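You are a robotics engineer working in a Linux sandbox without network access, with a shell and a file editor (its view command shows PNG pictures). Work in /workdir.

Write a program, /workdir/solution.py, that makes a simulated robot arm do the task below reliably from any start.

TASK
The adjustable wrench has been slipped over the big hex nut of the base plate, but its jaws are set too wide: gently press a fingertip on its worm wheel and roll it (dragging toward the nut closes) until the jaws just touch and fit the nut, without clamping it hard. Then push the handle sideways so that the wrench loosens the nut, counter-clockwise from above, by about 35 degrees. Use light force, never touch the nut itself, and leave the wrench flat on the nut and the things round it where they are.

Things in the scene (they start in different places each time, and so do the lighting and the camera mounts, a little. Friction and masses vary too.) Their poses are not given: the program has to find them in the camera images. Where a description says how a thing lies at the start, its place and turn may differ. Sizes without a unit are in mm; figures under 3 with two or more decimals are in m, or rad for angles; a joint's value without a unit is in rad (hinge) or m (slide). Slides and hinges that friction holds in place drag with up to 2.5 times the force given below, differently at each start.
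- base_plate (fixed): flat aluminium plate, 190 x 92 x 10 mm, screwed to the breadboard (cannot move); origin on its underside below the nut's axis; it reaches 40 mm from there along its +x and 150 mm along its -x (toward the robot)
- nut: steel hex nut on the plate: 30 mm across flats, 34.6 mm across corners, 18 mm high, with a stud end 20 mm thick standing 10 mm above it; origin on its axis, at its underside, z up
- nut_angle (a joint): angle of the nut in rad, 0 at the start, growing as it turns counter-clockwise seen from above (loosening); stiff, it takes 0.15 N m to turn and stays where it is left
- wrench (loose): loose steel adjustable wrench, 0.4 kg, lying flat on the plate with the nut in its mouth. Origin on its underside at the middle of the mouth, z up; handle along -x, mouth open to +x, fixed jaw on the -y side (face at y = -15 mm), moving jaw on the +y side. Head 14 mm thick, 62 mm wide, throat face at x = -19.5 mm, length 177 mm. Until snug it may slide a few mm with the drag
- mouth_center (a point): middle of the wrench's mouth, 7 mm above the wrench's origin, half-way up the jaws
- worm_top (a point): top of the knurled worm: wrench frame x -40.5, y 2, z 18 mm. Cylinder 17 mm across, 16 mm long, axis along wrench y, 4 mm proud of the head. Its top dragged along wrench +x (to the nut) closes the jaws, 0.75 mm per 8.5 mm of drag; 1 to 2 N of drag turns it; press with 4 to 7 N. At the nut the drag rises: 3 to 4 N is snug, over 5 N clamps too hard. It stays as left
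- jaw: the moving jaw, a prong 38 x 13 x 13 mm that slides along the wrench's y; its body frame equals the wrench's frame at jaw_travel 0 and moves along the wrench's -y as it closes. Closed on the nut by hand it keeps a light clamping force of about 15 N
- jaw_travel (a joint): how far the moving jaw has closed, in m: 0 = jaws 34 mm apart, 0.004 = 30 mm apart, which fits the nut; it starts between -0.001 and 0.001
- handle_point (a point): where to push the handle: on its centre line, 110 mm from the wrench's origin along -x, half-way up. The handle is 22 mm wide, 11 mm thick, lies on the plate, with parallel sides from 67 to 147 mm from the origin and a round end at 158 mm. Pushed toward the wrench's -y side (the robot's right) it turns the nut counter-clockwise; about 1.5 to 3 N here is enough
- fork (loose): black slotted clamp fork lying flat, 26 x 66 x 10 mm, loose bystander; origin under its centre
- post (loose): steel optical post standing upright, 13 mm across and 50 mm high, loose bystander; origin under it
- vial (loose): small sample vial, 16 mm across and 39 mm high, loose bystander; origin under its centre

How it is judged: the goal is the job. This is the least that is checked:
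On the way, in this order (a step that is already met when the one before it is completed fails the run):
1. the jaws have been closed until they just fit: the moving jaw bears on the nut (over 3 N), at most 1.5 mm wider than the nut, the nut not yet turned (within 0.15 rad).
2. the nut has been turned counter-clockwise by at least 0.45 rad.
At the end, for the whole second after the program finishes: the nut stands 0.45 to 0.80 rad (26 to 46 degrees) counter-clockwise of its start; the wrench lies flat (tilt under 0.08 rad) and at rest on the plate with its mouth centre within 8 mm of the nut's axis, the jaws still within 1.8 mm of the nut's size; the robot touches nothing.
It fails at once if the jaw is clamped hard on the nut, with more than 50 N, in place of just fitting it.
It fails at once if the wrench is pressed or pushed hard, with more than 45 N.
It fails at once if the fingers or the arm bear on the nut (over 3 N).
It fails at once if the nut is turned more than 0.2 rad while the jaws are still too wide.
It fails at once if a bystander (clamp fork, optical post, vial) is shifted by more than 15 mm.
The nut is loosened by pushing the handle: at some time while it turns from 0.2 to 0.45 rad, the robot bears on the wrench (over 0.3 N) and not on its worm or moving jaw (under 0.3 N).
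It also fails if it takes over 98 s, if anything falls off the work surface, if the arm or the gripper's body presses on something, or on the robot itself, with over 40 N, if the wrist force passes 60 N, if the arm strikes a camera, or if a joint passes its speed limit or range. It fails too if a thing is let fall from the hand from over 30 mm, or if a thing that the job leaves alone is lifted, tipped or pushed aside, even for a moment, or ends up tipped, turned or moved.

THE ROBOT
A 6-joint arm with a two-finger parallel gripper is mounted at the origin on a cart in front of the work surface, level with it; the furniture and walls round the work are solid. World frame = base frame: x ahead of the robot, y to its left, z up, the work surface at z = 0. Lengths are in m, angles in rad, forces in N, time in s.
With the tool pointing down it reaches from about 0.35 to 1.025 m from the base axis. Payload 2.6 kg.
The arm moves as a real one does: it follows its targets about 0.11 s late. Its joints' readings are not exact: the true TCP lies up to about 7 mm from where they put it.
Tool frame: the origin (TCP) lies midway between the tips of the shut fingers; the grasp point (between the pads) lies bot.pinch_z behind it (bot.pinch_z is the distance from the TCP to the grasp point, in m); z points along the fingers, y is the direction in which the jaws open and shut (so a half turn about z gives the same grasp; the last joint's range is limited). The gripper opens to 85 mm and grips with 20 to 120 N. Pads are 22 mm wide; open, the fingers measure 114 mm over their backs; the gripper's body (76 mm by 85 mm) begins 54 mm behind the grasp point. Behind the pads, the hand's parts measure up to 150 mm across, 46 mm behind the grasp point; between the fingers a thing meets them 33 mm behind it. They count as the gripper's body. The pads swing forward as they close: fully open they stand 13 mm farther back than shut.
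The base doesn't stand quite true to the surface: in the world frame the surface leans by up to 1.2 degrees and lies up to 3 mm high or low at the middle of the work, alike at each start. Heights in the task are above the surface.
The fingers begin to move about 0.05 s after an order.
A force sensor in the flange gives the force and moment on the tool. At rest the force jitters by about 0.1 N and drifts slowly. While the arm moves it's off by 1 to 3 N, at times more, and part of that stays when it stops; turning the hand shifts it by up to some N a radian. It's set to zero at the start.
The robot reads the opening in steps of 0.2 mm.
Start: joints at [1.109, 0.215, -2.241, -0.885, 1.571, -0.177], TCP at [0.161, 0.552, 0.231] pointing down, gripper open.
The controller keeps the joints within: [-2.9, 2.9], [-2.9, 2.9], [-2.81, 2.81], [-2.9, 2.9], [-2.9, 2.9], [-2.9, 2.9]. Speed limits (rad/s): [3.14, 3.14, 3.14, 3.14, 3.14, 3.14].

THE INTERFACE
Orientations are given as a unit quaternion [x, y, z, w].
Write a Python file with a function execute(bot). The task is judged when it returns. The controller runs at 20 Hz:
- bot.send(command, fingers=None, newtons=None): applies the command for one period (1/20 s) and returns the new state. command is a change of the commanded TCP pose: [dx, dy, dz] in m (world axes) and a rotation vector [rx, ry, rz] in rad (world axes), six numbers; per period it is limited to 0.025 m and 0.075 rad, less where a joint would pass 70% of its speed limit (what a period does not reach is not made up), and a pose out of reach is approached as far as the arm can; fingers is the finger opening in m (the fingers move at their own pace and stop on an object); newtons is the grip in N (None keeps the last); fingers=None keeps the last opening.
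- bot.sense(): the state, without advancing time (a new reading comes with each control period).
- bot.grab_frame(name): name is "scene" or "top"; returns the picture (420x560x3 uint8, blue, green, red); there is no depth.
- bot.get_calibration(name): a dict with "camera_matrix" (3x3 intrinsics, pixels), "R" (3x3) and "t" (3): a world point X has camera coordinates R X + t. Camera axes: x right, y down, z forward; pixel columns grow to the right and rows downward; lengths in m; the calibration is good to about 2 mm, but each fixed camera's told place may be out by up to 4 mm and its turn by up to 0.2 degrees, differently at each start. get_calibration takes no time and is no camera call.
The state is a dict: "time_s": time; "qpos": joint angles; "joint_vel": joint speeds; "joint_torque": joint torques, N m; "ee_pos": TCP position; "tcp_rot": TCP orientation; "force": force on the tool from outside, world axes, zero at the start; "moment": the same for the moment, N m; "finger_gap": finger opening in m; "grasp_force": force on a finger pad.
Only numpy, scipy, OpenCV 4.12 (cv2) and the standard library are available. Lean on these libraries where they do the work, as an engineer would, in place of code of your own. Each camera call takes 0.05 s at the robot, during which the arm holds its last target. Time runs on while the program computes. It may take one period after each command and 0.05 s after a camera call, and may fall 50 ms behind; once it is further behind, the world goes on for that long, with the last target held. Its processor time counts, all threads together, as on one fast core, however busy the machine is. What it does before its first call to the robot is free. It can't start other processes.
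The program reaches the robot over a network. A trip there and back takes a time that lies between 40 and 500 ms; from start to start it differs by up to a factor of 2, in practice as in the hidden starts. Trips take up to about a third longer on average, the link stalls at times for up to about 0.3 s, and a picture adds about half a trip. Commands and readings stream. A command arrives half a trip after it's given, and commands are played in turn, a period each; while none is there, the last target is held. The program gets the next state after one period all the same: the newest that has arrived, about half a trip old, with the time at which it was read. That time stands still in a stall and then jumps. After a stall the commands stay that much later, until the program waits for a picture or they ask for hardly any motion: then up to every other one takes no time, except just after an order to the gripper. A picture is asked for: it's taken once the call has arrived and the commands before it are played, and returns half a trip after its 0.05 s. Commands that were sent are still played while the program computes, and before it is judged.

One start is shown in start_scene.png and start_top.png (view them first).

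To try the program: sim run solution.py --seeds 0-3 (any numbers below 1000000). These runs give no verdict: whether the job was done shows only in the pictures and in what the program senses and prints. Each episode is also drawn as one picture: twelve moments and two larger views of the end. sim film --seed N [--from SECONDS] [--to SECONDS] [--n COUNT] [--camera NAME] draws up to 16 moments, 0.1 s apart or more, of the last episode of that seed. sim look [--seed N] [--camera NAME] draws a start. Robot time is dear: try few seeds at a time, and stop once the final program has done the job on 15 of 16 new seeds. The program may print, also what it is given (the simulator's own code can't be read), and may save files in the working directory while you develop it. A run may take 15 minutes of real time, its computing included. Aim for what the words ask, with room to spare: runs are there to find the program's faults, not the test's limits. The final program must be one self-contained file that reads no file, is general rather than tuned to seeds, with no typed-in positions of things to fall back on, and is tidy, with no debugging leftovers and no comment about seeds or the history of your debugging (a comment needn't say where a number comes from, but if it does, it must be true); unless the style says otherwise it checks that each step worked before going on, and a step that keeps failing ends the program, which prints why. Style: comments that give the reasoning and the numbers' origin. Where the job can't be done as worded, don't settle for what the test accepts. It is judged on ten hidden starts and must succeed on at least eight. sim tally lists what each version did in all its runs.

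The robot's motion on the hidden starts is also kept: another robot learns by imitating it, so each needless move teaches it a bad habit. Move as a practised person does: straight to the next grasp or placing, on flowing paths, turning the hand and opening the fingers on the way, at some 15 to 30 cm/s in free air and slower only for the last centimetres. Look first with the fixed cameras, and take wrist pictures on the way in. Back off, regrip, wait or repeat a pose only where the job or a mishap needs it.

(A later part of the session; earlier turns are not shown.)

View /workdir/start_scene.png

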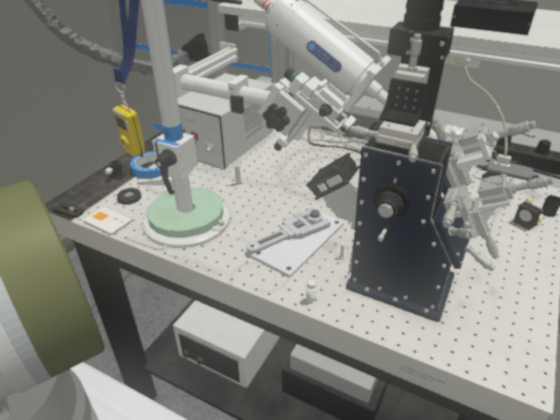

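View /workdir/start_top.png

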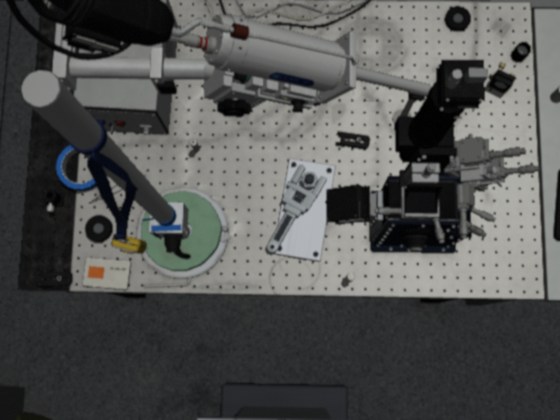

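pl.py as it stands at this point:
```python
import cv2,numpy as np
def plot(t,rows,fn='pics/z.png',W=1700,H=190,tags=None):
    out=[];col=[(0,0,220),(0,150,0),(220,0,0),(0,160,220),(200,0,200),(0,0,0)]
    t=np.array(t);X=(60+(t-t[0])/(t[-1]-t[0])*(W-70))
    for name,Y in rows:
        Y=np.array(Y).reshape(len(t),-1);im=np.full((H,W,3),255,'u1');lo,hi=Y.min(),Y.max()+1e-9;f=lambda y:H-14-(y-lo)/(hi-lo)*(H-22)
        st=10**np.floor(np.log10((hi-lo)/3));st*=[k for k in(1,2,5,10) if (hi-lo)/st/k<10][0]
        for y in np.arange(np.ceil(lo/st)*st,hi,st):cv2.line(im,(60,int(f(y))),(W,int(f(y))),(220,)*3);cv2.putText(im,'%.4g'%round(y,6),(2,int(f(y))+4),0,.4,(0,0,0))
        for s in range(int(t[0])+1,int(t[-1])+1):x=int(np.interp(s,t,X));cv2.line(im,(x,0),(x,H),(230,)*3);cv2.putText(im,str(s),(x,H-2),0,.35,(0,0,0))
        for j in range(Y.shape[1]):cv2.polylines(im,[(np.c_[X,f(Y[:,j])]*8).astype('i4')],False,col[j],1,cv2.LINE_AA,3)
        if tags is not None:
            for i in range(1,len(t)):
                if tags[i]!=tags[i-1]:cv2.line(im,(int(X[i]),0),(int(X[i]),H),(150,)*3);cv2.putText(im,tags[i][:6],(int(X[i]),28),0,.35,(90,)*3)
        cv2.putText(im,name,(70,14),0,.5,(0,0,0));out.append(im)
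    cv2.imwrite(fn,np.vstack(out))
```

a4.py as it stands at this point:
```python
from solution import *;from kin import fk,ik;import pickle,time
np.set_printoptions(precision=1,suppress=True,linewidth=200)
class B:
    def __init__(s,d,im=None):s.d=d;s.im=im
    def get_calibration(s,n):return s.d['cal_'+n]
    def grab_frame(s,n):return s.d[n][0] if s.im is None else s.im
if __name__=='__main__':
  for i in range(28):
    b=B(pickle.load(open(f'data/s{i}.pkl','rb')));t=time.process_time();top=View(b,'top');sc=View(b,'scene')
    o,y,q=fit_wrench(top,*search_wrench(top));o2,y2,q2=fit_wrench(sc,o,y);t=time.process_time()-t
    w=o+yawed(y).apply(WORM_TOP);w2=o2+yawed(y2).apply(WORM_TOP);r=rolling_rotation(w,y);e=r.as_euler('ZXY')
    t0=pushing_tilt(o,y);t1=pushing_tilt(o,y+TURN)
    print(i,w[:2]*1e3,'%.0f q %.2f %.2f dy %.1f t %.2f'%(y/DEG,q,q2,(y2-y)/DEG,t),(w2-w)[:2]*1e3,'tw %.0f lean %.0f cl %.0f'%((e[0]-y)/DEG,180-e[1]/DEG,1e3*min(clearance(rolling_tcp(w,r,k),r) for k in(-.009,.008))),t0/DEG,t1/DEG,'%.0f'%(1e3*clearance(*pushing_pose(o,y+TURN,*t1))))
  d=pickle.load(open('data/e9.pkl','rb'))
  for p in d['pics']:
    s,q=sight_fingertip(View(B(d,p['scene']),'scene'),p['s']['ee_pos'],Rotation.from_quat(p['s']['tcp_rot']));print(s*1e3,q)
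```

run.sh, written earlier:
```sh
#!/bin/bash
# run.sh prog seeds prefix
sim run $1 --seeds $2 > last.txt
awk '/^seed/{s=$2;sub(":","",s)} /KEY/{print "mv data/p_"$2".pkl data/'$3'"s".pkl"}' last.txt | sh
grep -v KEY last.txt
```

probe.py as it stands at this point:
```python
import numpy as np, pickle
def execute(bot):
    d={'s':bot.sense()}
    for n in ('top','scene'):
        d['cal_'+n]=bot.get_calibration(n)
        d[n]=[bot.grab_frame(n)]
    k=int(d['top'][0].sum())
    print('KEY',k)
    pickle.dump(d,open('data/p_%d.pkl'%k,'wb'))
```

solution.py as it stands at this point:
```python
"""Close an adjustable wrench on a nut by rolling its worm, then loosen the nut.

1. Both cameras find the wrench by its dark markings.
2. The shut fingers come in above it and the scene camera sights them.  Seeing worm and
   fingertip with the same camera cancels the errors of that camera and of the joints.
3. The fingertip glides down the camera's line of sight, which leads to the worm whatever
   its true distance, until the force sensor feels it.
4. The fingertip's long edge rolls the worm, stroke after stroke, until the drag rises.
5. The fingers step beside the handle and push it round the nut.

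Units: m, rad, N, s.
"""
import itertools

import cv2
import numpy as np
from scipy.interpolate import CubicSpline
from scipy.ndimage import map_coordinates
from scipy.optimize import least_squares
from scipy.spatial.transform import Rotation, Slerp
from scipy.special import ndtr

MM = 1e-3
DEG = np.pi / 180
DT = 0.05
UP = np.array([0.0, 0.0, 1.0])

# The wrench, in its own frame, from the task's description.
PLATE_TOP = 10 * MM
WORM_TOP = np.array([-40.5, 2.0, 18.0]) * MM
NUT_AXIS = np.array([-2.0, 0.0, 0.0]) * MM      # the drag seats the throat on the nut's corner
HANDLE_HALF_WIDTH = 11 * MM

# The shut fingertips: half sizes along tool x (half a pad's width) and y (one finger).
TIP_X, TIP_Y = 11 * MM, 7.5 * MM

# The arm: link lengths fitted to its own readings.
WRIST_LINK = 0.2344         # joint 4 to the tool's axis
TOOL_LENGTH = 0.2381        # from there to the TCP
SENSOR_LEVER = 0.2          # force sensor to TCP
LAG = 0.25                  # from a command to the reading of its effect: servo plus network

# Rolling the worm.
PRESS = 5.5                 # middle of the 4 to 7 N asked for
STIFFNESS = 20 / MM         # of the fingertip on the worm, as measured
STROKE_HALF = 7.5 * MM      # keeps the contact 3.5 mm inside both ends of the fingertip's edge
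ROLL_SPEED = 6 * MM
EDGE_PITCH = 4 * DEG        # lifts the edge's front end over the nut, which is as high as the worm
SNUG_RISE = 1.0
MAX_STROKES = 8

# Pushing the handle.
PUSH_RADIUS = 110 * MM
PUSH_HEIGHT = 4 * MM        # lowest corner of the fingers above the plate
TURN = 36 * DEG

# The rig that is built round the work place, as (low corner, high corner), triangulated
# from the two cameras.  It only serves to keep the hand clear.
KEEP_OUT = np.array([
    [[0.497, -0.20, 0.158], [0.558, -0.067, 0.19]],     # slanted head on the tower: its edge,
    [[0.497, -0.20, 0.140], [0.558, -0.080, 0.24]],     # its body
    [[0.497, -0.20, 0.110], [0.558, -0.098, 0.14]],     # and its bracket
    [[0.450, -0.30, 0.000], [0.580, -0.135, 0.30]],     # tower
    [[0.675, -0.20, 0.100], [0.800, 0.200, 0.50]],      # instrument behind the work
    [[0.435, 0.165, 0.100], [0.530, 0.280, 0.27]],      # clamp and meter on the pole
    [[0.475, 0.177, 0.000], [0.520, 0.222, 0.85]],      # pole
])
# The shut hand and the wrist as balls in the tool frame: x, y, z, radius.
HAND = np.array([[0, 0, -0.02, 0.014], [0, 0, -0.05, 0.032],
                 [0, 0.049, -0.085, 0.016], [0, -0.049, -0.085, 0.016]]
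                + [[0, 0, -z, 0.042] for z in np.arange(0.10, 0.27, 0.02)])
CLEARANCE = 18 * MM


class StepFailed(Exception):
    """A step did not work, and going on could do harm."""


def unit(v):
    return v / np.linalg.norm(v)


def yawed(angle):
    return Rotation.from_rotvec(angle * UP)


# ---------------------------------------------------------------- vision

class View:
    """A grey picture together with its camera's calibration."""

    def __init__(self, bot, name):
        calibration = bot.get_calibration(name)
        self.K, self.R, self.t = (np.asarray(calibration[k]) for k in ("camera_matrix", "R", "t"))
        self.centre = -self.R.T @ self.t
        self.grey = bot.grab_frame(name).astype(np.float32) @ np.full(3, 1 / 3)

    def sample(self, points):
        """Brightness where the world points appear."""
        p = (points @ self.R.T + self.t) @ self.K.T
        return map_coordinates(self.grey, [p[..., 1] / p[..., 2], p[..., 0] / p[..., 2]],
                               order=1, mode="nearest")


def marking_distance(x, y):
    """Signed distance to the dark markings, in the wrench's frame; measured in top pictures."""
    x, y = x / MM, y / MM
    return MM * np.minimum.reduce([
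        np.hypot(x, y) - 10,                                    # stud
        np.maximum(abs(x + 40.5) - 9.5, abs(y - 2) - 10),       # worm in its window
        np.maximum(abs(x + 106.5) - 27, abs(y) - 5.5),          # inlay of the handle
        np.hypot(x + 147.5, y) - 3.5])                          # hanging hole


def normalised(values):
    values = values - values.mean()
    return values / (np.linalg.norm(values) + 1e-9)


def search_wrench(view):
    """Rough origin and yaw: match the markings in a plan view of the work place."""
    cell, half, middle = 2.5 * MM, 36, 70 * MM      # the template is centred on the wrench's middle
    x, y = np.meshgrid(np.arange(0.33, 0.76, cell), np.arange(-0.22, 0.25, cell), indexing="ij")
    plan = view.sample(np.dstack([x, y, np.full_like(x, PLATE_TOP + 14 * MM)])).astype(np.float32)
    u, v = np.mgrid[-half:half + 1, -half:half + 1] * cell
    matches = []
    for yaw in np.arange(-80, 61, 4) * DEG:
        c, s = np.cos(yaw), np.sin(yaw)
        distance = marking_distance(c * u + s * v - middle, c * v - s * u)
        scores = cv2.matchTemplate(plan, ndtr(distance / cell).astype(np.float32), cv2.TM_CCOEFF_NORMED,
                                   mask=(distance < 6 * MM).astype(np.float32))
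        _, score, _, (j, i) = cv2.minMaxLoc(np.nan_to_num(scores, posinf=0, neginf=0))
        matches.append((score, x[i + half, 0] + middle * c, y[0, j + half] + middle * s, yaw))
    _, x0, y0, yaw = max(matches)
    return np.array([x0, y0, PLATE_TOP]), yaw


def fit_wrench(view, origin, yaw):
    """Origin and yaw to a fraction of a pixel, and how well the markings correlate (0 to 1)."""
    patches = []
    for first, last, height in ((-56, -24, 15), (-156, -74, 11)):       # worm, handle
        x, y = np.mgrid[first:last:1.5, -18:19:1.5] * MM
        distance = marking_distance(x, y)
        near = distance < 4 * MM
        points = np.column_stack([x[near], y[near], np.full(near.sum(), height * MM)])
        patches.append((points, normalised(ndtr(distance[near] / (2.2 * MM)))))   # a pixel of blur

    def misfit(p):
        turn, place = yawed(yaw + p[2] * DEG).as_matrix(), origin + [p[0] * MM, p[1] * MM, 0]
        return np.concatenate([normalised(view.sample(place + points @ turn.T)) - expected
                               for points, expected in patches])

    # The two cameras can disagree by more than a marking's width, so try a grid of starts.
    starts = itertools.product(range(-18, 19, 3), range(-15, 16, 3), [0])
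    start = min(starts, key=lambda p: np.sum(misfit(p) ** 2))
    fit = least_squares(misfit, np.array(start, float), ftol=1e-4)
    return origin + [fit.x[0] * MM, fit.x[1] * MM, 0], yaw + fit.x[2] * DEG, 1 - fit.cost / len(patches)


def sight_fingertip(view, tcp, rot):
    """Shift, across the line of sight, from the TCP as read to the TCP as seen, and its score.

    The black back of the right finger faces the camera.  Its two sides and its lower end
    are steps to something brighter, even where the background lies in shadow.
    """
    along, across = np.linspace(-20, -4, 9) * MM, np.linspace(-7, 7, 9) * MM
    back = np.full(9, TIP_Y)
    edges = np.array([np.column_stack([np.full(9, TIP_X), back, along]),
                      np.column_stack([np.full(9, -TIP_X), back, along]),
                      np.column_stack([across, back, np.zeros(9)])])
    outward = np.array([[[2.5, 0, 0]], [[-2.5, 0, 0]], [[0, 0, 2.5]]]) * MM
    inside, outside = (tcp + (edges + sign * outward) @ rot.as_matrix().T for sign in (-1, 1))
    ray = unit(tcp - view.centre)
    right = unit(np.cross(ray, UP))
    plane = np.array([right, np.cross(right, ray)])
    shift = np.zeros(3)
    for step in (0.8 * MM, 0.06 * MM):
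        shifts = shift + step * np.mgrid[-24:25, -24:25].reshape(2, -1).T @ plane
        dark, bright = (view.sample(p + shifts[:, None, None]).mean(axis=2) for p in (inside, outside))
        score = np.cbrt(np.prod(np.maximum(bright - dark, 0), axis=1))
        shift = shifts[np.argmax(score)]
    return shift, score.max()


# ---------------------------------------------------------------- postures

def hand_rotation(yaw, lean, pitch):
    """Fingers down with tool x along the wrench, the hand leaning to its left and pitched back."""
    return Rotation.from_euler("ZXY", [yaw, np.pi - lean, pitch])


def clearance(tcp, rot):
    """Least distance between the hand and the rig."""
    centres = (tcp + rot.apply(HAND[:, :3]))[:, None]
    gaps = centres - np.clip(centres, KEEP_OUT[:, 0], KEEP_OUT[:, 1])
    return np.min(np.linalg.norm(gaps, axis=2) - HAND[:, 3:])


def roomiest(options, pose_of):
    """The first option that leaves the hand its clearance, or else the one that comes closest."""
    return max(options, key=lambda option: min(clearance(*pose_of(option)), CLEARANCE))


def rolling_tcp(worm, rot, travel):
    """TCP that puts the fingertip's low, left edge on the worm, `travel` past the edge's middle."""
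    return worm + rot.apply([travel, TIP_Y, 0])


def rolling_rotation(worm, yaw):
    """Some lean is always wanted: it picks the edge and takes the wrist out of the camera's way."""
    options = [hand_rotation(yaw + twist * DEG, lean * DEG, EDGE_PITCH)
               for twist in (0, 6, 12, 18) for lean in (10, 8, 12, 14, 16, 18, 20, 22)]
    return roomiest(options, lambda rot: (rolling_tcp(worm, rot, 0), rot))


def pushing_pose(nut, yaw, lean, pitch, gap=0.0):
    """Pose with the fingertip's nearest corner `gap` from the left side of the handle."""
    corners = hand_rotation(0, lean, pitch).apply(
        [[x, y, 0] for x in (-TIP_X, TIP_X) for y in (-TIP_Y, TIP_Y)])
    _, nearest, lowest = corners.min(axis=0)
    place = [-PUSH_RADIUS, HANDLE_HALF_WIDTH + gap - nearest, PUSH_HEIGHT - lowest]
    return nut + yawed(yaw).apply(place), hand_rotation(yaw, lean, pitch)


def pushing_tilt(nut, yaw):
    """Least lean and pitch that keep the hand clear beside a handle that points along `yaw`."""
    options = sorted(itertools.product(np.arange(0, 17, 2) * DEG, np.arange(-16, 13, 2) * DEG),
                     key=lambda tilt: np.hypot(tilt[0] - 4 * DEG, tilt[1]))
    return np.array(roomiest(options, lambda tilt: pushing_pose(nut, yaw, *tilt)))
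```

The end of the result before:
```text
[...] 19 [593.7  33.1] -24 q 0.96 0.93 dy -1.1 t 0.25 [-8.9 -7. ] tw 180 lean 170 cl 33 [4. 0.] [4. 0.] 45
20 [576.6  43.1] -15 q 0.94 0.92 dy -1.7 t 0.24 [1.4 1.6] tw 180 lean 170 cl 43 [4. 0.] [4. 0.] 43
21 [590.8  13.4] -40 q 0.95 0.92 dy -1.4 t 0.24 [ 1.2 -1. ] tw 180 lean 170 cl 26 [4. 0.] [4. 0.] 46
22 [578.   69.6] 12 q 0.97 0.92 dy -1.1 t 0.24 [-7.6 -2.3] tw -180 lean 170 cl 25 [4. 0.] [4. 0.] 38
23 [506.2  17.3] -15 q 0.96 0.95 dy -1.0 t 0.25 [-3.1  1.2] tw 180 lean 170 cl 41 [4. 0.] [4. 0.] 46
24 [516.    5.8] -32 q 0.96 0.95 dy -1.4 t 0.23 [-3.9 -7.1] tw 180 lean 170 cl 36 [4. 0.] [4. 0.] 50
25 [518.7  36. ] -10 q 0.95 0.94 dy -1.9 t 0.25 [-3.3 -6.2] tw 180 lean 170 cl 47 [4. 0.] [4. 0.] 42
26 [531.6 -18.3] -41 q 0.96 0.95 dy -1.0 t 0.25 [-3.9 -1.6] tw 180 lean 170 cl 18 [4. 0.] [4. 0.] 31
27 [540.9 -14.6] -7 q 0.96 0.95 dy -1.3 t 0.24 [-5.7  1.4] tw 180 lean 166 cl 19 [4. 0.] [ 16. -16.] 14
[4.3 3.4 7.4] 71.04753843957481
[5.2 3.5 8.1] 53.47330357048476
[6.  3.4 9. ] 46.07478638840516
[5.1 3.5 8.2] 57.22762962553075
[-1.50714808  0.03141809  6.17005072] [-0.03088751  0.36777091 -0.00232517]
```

```bash
cd /workdir; python3 - <<'E'
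s=open('solution.py').read()
s=s[:s.index('def roomiest')]
s+='''def roomiest(options, poses_of):
    """The first option whose poses all keep the clearance, or else the one that comes closest."""
    return max(options, key=lambda option: min(CLEARANCE, *(clearance(*p) for p in poses_of(option))))


def rolling_tcp(worm, rot, travel):
    """TCP that puts the fingertip's low, left edge on the worm, its middle `travel` past the top."""
    return worm + rot.apply([travel, TIP_Y, 0])


def rolling_rotation(worm, yaw):
    """Some lean is always wanted: it picks the edge and takes the wrist out of the camera's way."""
    options = [hand_rotation(yaw, lean * DEG, EDGE_PITCH) for lean in range(10, 25, 2)]
    return roomiest(options, lambda rot: [(rolling_tcp(worm, rot, s), rot) for s in (-TIP_X, TIP_X)])


def pushing_pose(nut, yaw, tilt, gap=0.0):
    """Pose with the fingertip's nearest corner `gap` from the left side of the handle."""
    corners = hand_rotation(0, *tilt).apply([[x, y, 0] for x in (-TIP_X, TIP_X) for y in (-TIP_Y, TIP_Y)])
    _, nearest, lowest = corners.min(axis=0)
    place = [-PUSH_RADIUS, HANDLE_HALF_WIDTH + gap - nearest, PUSH_HEIGHT - lowest]
    return nut + yawed(yaw).apply(place), hand_rotation(yaw, *tilt)


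def pushing_tilt(nut, yaw):
    """Lean and pitch, close to those for rolling, that keep the hand clear all through the turn."""
    options = sorted(itertools.product(np.array([7, 10, 13, 16]) * DEG, np.arange(-16, 13, 4) * DEG),
                     key=lambda tilt: np.hypot(tilt[0], tilt[1] - EDGE_PITCH))
    return roomiest(options, lambda tilt: [pushing_pose(nut, yaw + k * TURN, tilt) for k in (0, 1)])


# ---------------------------------------------------------------- motion

class Arm:
    """Keeps the commanded pose, which the robot only takes as changes, and the sensor's zero."""

    def __init__(self, bot):
        self.bot = bot
        self.loads = []
        self.zero = np.zeros(6)
        self.read(bot.sense())
        self.settle(0)

    def read(self, state):
        self.tcp, self.rot = np.array(state["ee_pos"]), Rotation.from_quat(state["tcp_rot"])
        self.gap = state["finger_gap"]
        self.fresh = not self.loads or state["time_s"] > self.time
        self.time = state["time_s"]
        if self.fresh:
            self.loads.append(np.r_[state["force"], state["moment"]])

    def step(self, tcp=None, rot=None):
        """Command a pose for one period, with the fingers shut."""
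        tcp = self.goal if tcp is None else tcp
        rot = self.goal_rot if rot is None else rot
        change = np.r_[tcp - self.goal, (rot * self.goal_rot.inv()).as_rotvec()]
        self.goal, self.goal_rot = tcp, rot
        self.read(self.bot.send(change, fingers=0.0, newtons=40))

    def settle(self, periods):
        """Wait until the arm stands still; it is then where it was told to be."""
        while periods > 0:
            before = self.tcp
            self.step()
            periods -= self.fresh and np.linalg.norm(self.tcp - before) < 0.1 * MM
        self.goal, self.goal_rot = self.tcp, self.rot

    def tare(self, skip=0):
        """Zero on the recent readings but the last `skip`, in which a contact may be building up."""
        self.zero = np.median(self.loads[-7 - skip:len(self.loads) - skip], axis=0)

    def load(self, readings=1):
        """Force and moment, averaged over the last readings."""
        return np.split(np.mean(self.loads[-readings:], axis=0) - self.zero, 2)

    def move(self, points, rot=None, speed=0.28, accel=0.5, end_speed=0.0):
        """Follow a spline through free air; `rot` is the final orientation or one for each point."""
        points = np.vstack([self.goal, points])
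        knots = np.r_[0, np.cumsum(np.linalg.norm(np.diff(points, axis=0), axis=1))]
        path = PchipInterpolator(knots, points)         # never overshoots a waypoint
        rots = [self.goal_rot] + (rot if isinstance(rot, list) else [self.goal_rot if rot is None else rot])
        turn = Slerp(knots if len(rots) == len(knots) else knots[[0, -1]], Rotation.concatenate(rots))
        start = self.load(3)[0]
        for distance in speed_profile(knots[-1], speed, accel, end_speed):
            self.step(path(distance), turn(distance))
            if np.linalg.norm(self.load(2)[0] - start) > BUMP:
                raise StepFailed("the hand met something on its way")


def speed_profile(length, speed, accel, end_speed=0.0):
    """Distance covered after each period: speed up, cruise, slow down."""
    s = np.linspace(0, length, 400)
    middle = (s[1:] + s[:-1]) / 2
    v = np.sqrt(np.minimum(2 * accel * middle, end_speed ** 2 + 2 * accel * (length - middle)))
    t = np.r_[0, np.cumsum(np.diff(s) / np.minimum(v, speed))]
    return np.interp(np.linspace(0, t[-1], int(np.ceil(t[-1] / DT)) + 1)[1:], t, s)


class Roller:
    """Works the worm with the fingertip's edge.

    The edge's place is given as (travel, side, height) from the worm's top, along the
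    edge, along the worm's axis and square to both.
    """

    def __init__(self, arm, worm, yaw):
        self.arm, self.worm = arm, worm
        self.left = yawed(yaw).apply([0, 1, 0])

    def axes(self, rot):
        edge = rot.apply([1, 0, 0])
        normal = unit(np.cross(edge, self.left))
        return np.array([edge, np.cross(normal, edge), normal])

    def place(self, tcp, rot):
        return self.axes(rot) @ (tcp - rolling_tcp(self.worm, rot, 0))

    @property
    def goal(self):
        return self.place(self.arm.goal, self.arm.goal_rot)

    def step(self, place):
        """Move the edge with elbow and wrist while the shoulder rests.

        A joint sticks for a while when it reverses, the shoulder worst, and 0.1 mm is 2 N
        here.  If the hand may nod a little, the shoulder need not move at all, and elbow and
        wrist keep their direction from the landing to the end of the stroke.
        """
        arm = self.arm
        q = arm.bot.sense()["qpos"]
        forearm, link = yawed(q[0]).apply([[np.sin(a), 0, np.cos(a)] for a in (q[1] - q[2], q[1] - q[2] + q[3])])
        nod = yawed(q[0]).apply([0, 1, 0])
        lever = WRIST_LINK * link + arm.goal_rot.apply([0, 0, TOOL_LENGTH])
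        shift = (place - self.goal) @ self.axes(arm.goal_rot)
        swing = np.cross(UP, arm.goal)
        base_turn = (shift @ nod) / (swing @ nod)
        # Joint 4 then circles the elbow: it may not move along the forearm.
        angle = ((shift - base_turn * swing) @ forearm) / (np.cross(nod, lever) @ forearm)
        rot = Rotation.from_rotvec(angle * nod + base_turn * UP) * arm.goal_rot
        arm.step(rolling_tcp(self.worm, rot, 0) + place @ self.axes(rot), rot)

    def feel(self, readings=1):
        """Press and drag.  The drag is taken from the moment, which is far quieter than the force."""
        force, moment = self.arm.load(readings)
        axes = self.axes(self.arm.rot)
        lever = axes @ (self.worm - self.arm.tcp + self.arm.rot.apply([0, 0, SENSOR_LEVER]))
        press = axes[2] @ force
        return press, -(axes[1] @ moment + lever[0] * press) / lever[2]

    def land(self, velocity, depth):
        """Glide on until the worm is felt; from then on heights count from that touch."""
        arm = self.arm
        for period in itertools.count():
            if self.goal[2] < -depth:
                raise StepFailed("the fingertip did not meet the worm")
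            self.step(self.goal + velocity * DT * arm.fresh)
            if self.feel()[0] > (TOUCH if period > 8 else 2.5 * TOUCH):
                break
            arm.tare(skip=3)
        return self.place(arm.tcp, arm.rot)

    def find_worm(self, ray):
        """Come down the camera's line of sight, and move the worm along it to where it is felt."""
        glide = self.axes(self.arm.goal_rot) @ ray
        touch = self.land(glide / -glide[2] * SEARCH_SPEED, SEARCH_RANGE)
        self.worm = self.worm + ray * touch[2] / glide[2]
        # Take back what the command has run ahead, except for the depth that gives the press.
        self.step(self.goal + [0, 0, SEARCH_SPEED * LAG - (PRESS - self.feel()[0]) / STIFFNESS])

    def stroke(self, free_drag):
        """Roll the worm toward the nut.  Returns the drags felt, and whether they rose to snug."""
        drags = []
        while self.goal[0] < STROKE_HALF:
            press, drag = self.feel()
            rise = np.clip(1.5 * (press - PRESS) / STIFFNESS, -1 * MM, 1 * MM)
            self.step(self.goal + np.array([ROLL_SPEED, 0, rise]) * DT * self.arm.fresh)
            drags.append(drag)
            if self.feel(2)[1] > free_drag + SNUG_RISE:
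                return drags, True
        return drags, False

    def return_stroke(self):
        """Lift, swing back over the worm in one loop and land on it, already moving forward."""
        start, end = self.goal, np.array([-STROKE_HALF - 2 * MM, 0, 0.8 * MM])
        for k in np.linspace(0, 1, 21)[1:]:
            back = np.clip((k - 0.15) / 0.7, 0, 1)
            place = start + (end - start) * np.sin(back * np.pi / 2) ** 2
            self.step(place + [0, 0, 2 * MM * np.sin(np.pi * k ** 0.7) ** 2])
        touch = self.land(np.array([3, 0, -1]) * MM, 2 * MM)
        self.worm = self.worm + touch[2] * UP


def close_jaws(roller):
    free_drag = 2.5
    for stroke in range(MAX_STROKES):
        drags, snug = roller.stroke(free_drag)
        print(f"stroke {stroke + 1}: drag {np.median(drags):.2f} N, at its end {roller.feel()[1]:.2f} N")
        if snug:
            return
        free_drag = np.median(drags)
        roller.return_stroke()
    raise StepFailed("the drag never rose")


def turn_nut(arm, nut, yaw, tilt):
    beside, rot = pushing_pose(nut, yaw, tilt, gap=6 * MM)
    height = arm.goal[2] + 10 * MM
    over = [arm.goal + k * (beside - arm.goal) for k in (0.03, 0.93)]
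    arm.move([[*over[0][:2], height - 3 * MM], [*over[1][:2], height - 6 * MM], beside], rot, speed=0.15, accel=0.3)
    for arc in speed_profile(6 * MM + TURN * PUSH_RADIUS, 0.02, 0.03):
        arm.step(*pushing_pose(nut, yaw + max(arc - 6 * MM, 0) / PUSH_RADIUS, tilt, max(6 * MM - arc, 0)))
        if np.linalg.norm(arm.load(2)[0]) > BUMP:
            raise StepFailed("the handle does not give way")
    away, _ = pushing_pose(nut, yaw + TURN, tilt, gap=5 * MM)
    arm.move([away + 3 * MM * UP, away - arm.goal_rot.apply([0, 0.01, 0.04])], speed=0.15, accel=0.3)


def loosen(bot, arm):
    top, scene = View(bot, "top"), View(bot, "scene")
    origin, yaw, quality = fit_wrench(top, *search_wrench(top))
    seen_origin, seen_yaw, seen_quality = fit_wrench(scene, origin, yaw)
    worm = origin + yawed(yaw).apply(WORM_TOP)
    seen_worm = seen_origin + yawed(seen_yaw).apply(WORM_TOP + [0, 2 * MM, 0])
    rot = rolling_rotation(worm, yaw)
    tilt = pushing_tilt(origin, yaw)
    ray = unit(seen_worm - scene.centre)

    lookout = rolling_tcp(worm, rot, 0) + [-0.03, 0.005, 0.045]
    upright = [hand_rotation(a, 0, 0) for a in (0.7 + 0.3 * yaw, 0.25 + 0.7 * yaw)]
    arm.move([[0.285, 0.295, 0.22], [0.40, 0.08, 0.17], lookout], upright + [rot])
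    arm.settle(2)
    shift, score = sight_fingertip(View(bot, "scene"), arm.tcp, arm.rot)
    target = seen_worm - shift
    weight = np.array([1, 1, 2.0])
    target = target + ray * ((worm - target) @ (weight * ray)) / (ray @ (weight * ray))
    print(shift / MM, score, (target - worm) / MM)

    roller = Roller(arm, target, yaw)
    landing = rolling_tcp(target, rot, -STROKE_HALF + 1 * MM)
    arm.move([landing + ray / ray[2] * SEARCH_RANGE], speed=0.15, accel=0.3, end_speed=SEARCH_SPEED)
    roller.find_worm(ray)
    print((roller.worm - target) / MM, roller.worm / MM)
    close_jaws(roller)
    turn_nut(arm, roller.worm + yawed(yaw).apply(NUT_AXIS - WORM_TOP), yaw, tilt)


def execute(bot):
    arm = Arm(bot)
    try:
        loosen(bot, arm)
    except StepFailed as failure:
        print("Stopped:", failure)
'''
s=s.replace('CubicSpline','PchipInterpolator').replace("MAX_STROKES = 8\n","MAX_STROKES = 8\nTOUCH = 1.1\nBUMP = 14\nSEARCH_SPEED = 2.5 * MM\nSEARCH_RANGE = 8 * MM\n")
open('solution.py','w').write(s)
E
cat > wrap.txt <<'E'

_execute=execute
def execute(bot):
    import sys,pickle
    d={'log':[],'pics':[]}
    class P:
        pinch_z=bot.pinch_z
        def sense(s):return bot.sense()
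        def get_calibration(s,n):d['cal_'+n]=bot.get_calibration(n);return d['cal_'+n]
        def grab_frame(s,n):im=bot.grab_frame(n);d['pics'].append((n,im,bot.sense()));return im
        def send(s,c,**k):
            st=bot.send(c,**k);f=sys._getframe(1);arm=f.f_locals['self'];e=dict(st,cmd=arm.goal,cR=arm.goal_rot.as_quat(),zero=arm.zero);ro=None
            while f.f_code.co_name=='step':
                if isinstance(f.f_locals['self'],Roller):ro=f.f_locals['self']
                f=f.f_back
            e['tag']=f.f_code.co_name
            if ro:e['worm']=ro.worm;e['left']=ro.left
            d['log'].append(e);return st
    p=P()
    try:_execute(p)
    finally:
        p.grab_frame('scene');p.grab_frame('top');k=int(d['pics'][0][1].sum());print('KEY',k);pickle.dump(d,open('data/p_%d.pkl'%k,'wb'))
E
cat > go.sh <<'E'
cat solution.py wrap.txt > dev.py; ./run.sh dev.py $1 r
E
cat > a5.py <<'E'
import sys,pickle;from solution import *;from pl import plot
def load(n):
    d=pickle.load(open(f'data/r{n}.pkl','rb'));L=d['log']
    class A:
        def load(s,n):return np.split(s.l,2)
    for s in L:
        s['feel']=(0,0);s['place']=s['gp']=np.zeros(3);s['l']=np.r_[s['force'],s['moment']]-s['zero'];s['side']=0
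        if 'worm' in s:
            a=A();a.l=s['l'];a.tcp=s['ee_pos'];a.rot=Rotation.from_quat(s['tcp_rot']);r=Roller(a,s['worm'],0);r.left=s['left']
            s['feel']=r.feel()[:2];s['place']=r.place(a.tcp,a.rot)*1e3;s['gp']=r.place(s['cmd'],Rotation.from_quat(s['cR']))*1e3;s['side']=s['l'][:3]@r.left
    return d
if __name__=='__main__':
    d=load(sys.argv[1]);L=d['log'];i=[k for k,s in enumerate(L) if 'worm' in s][0];L=L[i:]
    if len(sys.argv)>2:L=[s for s in L if float(sys.argv[2])<s['time_s']<float(sys.argv[3])]
    g=lambda k:np.array([s[k] for s in L]);q=g('qpos')
    plot(g('time_s'),[('press,side',np.c_[g('feel')[:,0],g('side')]),('drag',g('feel')[:,1]),('travel,side',g('place')[:,:2]),('h meas,cmd',np.c_[g('place')[:,2],g('gp')[:,2]].clip(-1.5,1.5)),('F',g('l')[:,:3]),('q2',((q[:,1]-q[30,1])*1e3).clip(-2,2))],tags=g('tag'),H=210,W=1900)
E
sh go.sh 9; python3 a5.py 9
```

View /workdir/pics/z.png

```text
seed 9: ran (16.11 s, 0.21 s of it while the program computed)
  peaks (forces smoothed over 0.04 s; joint_speed as a share of its limit): {'wrist_N': 18.15, 'joint_speed': 0.35}
  printed:
    [4.06012013 4.38921112 7.97720818] 69.75818304166593 [-11.12157764  -2.44516937  -7.00401006]
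    [-2.38596894 -1.42640198  2.14331026] [524.4848636   36.10480189  23.1393002 ]
    stroke 1: drag 1.89 N, at its end 1.84 N
    stroke 2: drag 2.28 N, at its end 3.28 N
    Stopped: the handle does not give way
seed 9 drawn, picture: /workdir/pics/film_30_9.png
1 run
```

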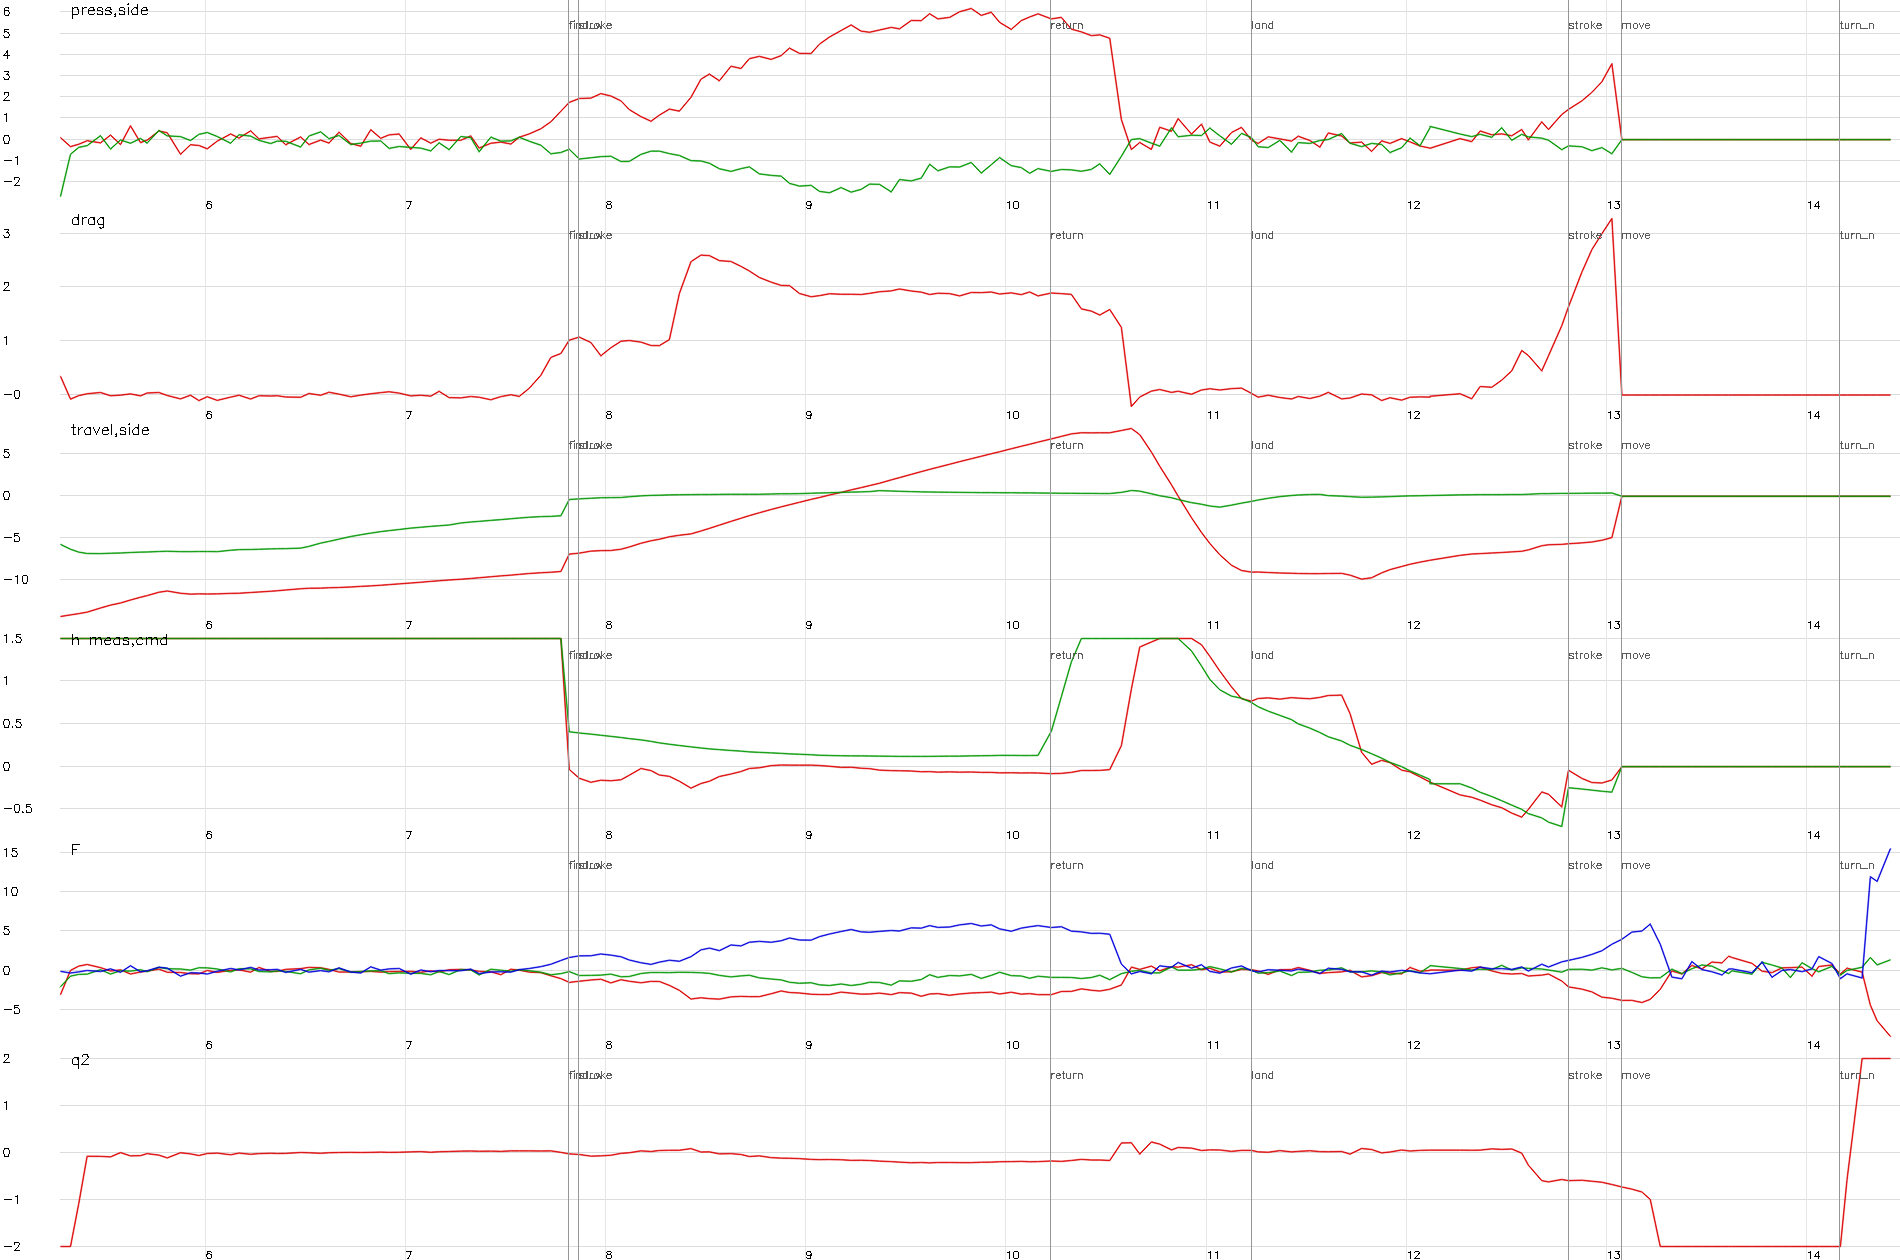

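```bash
cd /workdir; cat > a6.py <<'E'
from a5 import *;from a4 import B
np.set_printoptions(precision=2,suppress=True,linewidth=200)
d=load(9);L=d['log']
for s in L[-16:]:print(s['tag'],s['time_s'],s['cmd']*1e3,s['ee_pos']*1e3,s['l'])
S=[s for s in L if s['tag']=='stroke' and s['feel'][0]>4]
for SS in (S,L[-3:]):
  f=np.mean([Rotation.from_quat(s['tcp_rot']).inv().apply(s['l'].reshape(2,3)) for s in SS],0);print(f[0],f[1]*100)
  for Lz in(.15,.16,.17,.18,.2):print(Lz,(Lz*f[0,0]-f[1,1])/f[0,2]*1e3,(Lz*f[0,1]+f[1,0])/f[0,2]*1e3)
P=[p[1] for p in d['pics'] if p[0]=='scene']
cv2.imwrite('pics/z.png',np.hstack([cv2.resize(p[150:290,200:320],None,fx=5,fy=5,interpolation=cv2.INTER_CUBIC) for p in P]))
E=[]
for i in range(28):
    top=View(B(pickle.load(open(f'data/s{i}.pkl','rb'))),'top');o,y,q=fit_wrench(top,*search_wrench(top))
    u,v=np.mgrid[-14:15,-14:15]*MM;r=np.hypot(u,v);k=r<.0135;pts=np.c_[u[k],v[k],u[k]*0+.024];m=normalised(ndtr((r[k]-.0103)/.002))
    st=least_squares(lambda p:normalised(top.sample(o+yawed(y).apply(pts+[p[0]*MM,p[1]*MM,0])))-m,[0,0]).x
    k=r<.008;pts=np.c_[u[k],v[k],u[k]*0];m=normalised(ndtr((r[k]-.0045)/.002));sc=[]
    for c in((28,-34),(-138,-34)):
        f=lambda p:normalised(top.sample(o+yawed(y).apply(pts+[p[0]*MM,p[1]*MM,0])))-m
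        s0=min((yawed(a*DEG).apply([*c,0])[:2] for a in range(10,28)),key=lambda p:(f(p)**2).sum());sc.append(least_squares(f,s0).x)
    e=sc[0]-sc[1];E.append([*st,np.arctan2(e[1],e[0])/DEG])
E=np.array(E);print(E.T,E.mean(0),E.std(0))
E
python3 a6.py
```

View /workdir/pics/z.png

```text
move 13.625 [471.01  64.62  28.66] [507.33  36.45  29.96] [ 1.67 -0.05  0.21 -0.07 -0.11  0.02]
move 13.725 [466.54  67.84  28.12] [493.23  46.4   28.82] [ 0.91 -0.45 -0.28 -0.06 -0.08  0.  ]
move 13.775 [463.82  69.81  27.57] [485.86  52.18  28.76] [-0.07  1.05  1.09 -0.   -0.04  0.  ]
move 13.825 [462.26  70.94  25.8 ] [479.22  57.21  28.23] [-0.26  0.71 -0.85  0.04  0.01 -0.  ]
move 13.875 [461.11  71.76  21.99] [474.38  61.    28.29] [ 0.34  0.32  0.   -0.05 -0.05 -0.01]
move 13.9167 [460.32  72.34  17.88] [470.68  64.26  28.34] [ 0.37 -0.89  0.14 -0.02 -0.05 -0.01]
move 13.975 [459.81  72.7   14.38] [466.29  67.94  27.91] [ 0.44  0.99 -0.14  0.01  0.01 -0.  ]
move 14.025 [459.51  72.92  11.82] [464.82  69.68  28.12] [-0.71  0.24  0.22 -0.05 -0.02 -0.01]
move 14.0583 [459.36  73.03  10.26] [465.01  70.59  28.11] [ 0.52 -0.15  1.78 -0.06 -0.08  0.01]
move 14.125 [459.3   73.07   9.58] [463.54  71.72  23.86] [ 0.71  0.53  0.9  -0.05 -0.11  0.  ]
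turn_nut 14.1667 [459.27  72.96   9.58] [461.29  72.04  19.68] [-0.44 -0.57 -1.04 -0.07 -0.05  0.  ]
turn_nut 14.2 [459.24  72.81   9.58] [459.83  72.44  16.62] [ 0.29  0.01 -0.42 -0.06 -0.08 -0.01]
turn_nut 14.275 [459.19  72.58   9.58] [457.09  73.    11.41] [-0.21  0.42 -0.95 -0.05 -0.04 -0.02]
turn_nut 14.3167 [459.13  72.28   9.58] [457.17  73.01  10.32] [-4.42  1.66 11.98 -0.25  1.1  -0.21]
turn_nut 14.35 [459.05  71.91   9.58] [457.3   73.06  10.31] [-6.41  0.73 11.39 -0.35  1.43 -0.23]
turn_nut 14.4167 [458.95  71.47   9.58] [457.41  73.07  10.21] [-8.42  1.36 15.6  -0.37  1.87 -0.32]
[-2.3   2.64 -4.95] [-56.14 -39.72  -0.06]
0.15 -10.414173941378014 33.53179561385648
0.16 -5.762092108720855 28.210464887439144
0.17 -1.1100102760636976 22.8891341610218
0.18 3.542071556593449 17.567803434604482
0.2 12.846235221907765 6.925141981769798
[ -6.55   1.73 -12.86] [ -62.1  -138.56    8.22]
0.15 -31.284286404828375 28.119882389573302
0.16 -26.18955914287817 26.776298996100266
0.17 -21.09483188092799 25.43271560262722
0.18 -16.000104618977808 24.08913220915418
0.2 -5.810650095077423 21.401965422208093
[[-1.44 -1.36 -1.19 -1.44 -1.48 -1.42 -1.62 -1.14 -1.23 -1.91 -2.57 -2.07 -1.43 -1.69 -0.9  -1.49 -1.81 -2.2  -1.46 -1.64 -1.43 -2.08 -1.17 -0.91 -2.22 -2.06 -1.1  -2.22]
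 [ 0.01  1.41 -1.82  0.69  0.61  0.82  0.39 -0.38  0.96 -0.11  1.84 -1.    0.98  0.69  1.46  1.18  1.46  0.68  1.01  1.33  4.32  1.07  0.41 -0.86  0.82 -0.13  1.33  1.54]
 [17.19 18.78 20.36 19.71 20.06 20.35 19.16 16.73 19.2  16.36 17.19 19.97 20.27 20.78 17.4  19.08 16.84 18.1  18.34 18.61 16.41 20.44 16.64 19.7  20.41 16.76 19.63 19.69]] [-1.6   0.74 18.72] [0.42 1.09 1.45]
```

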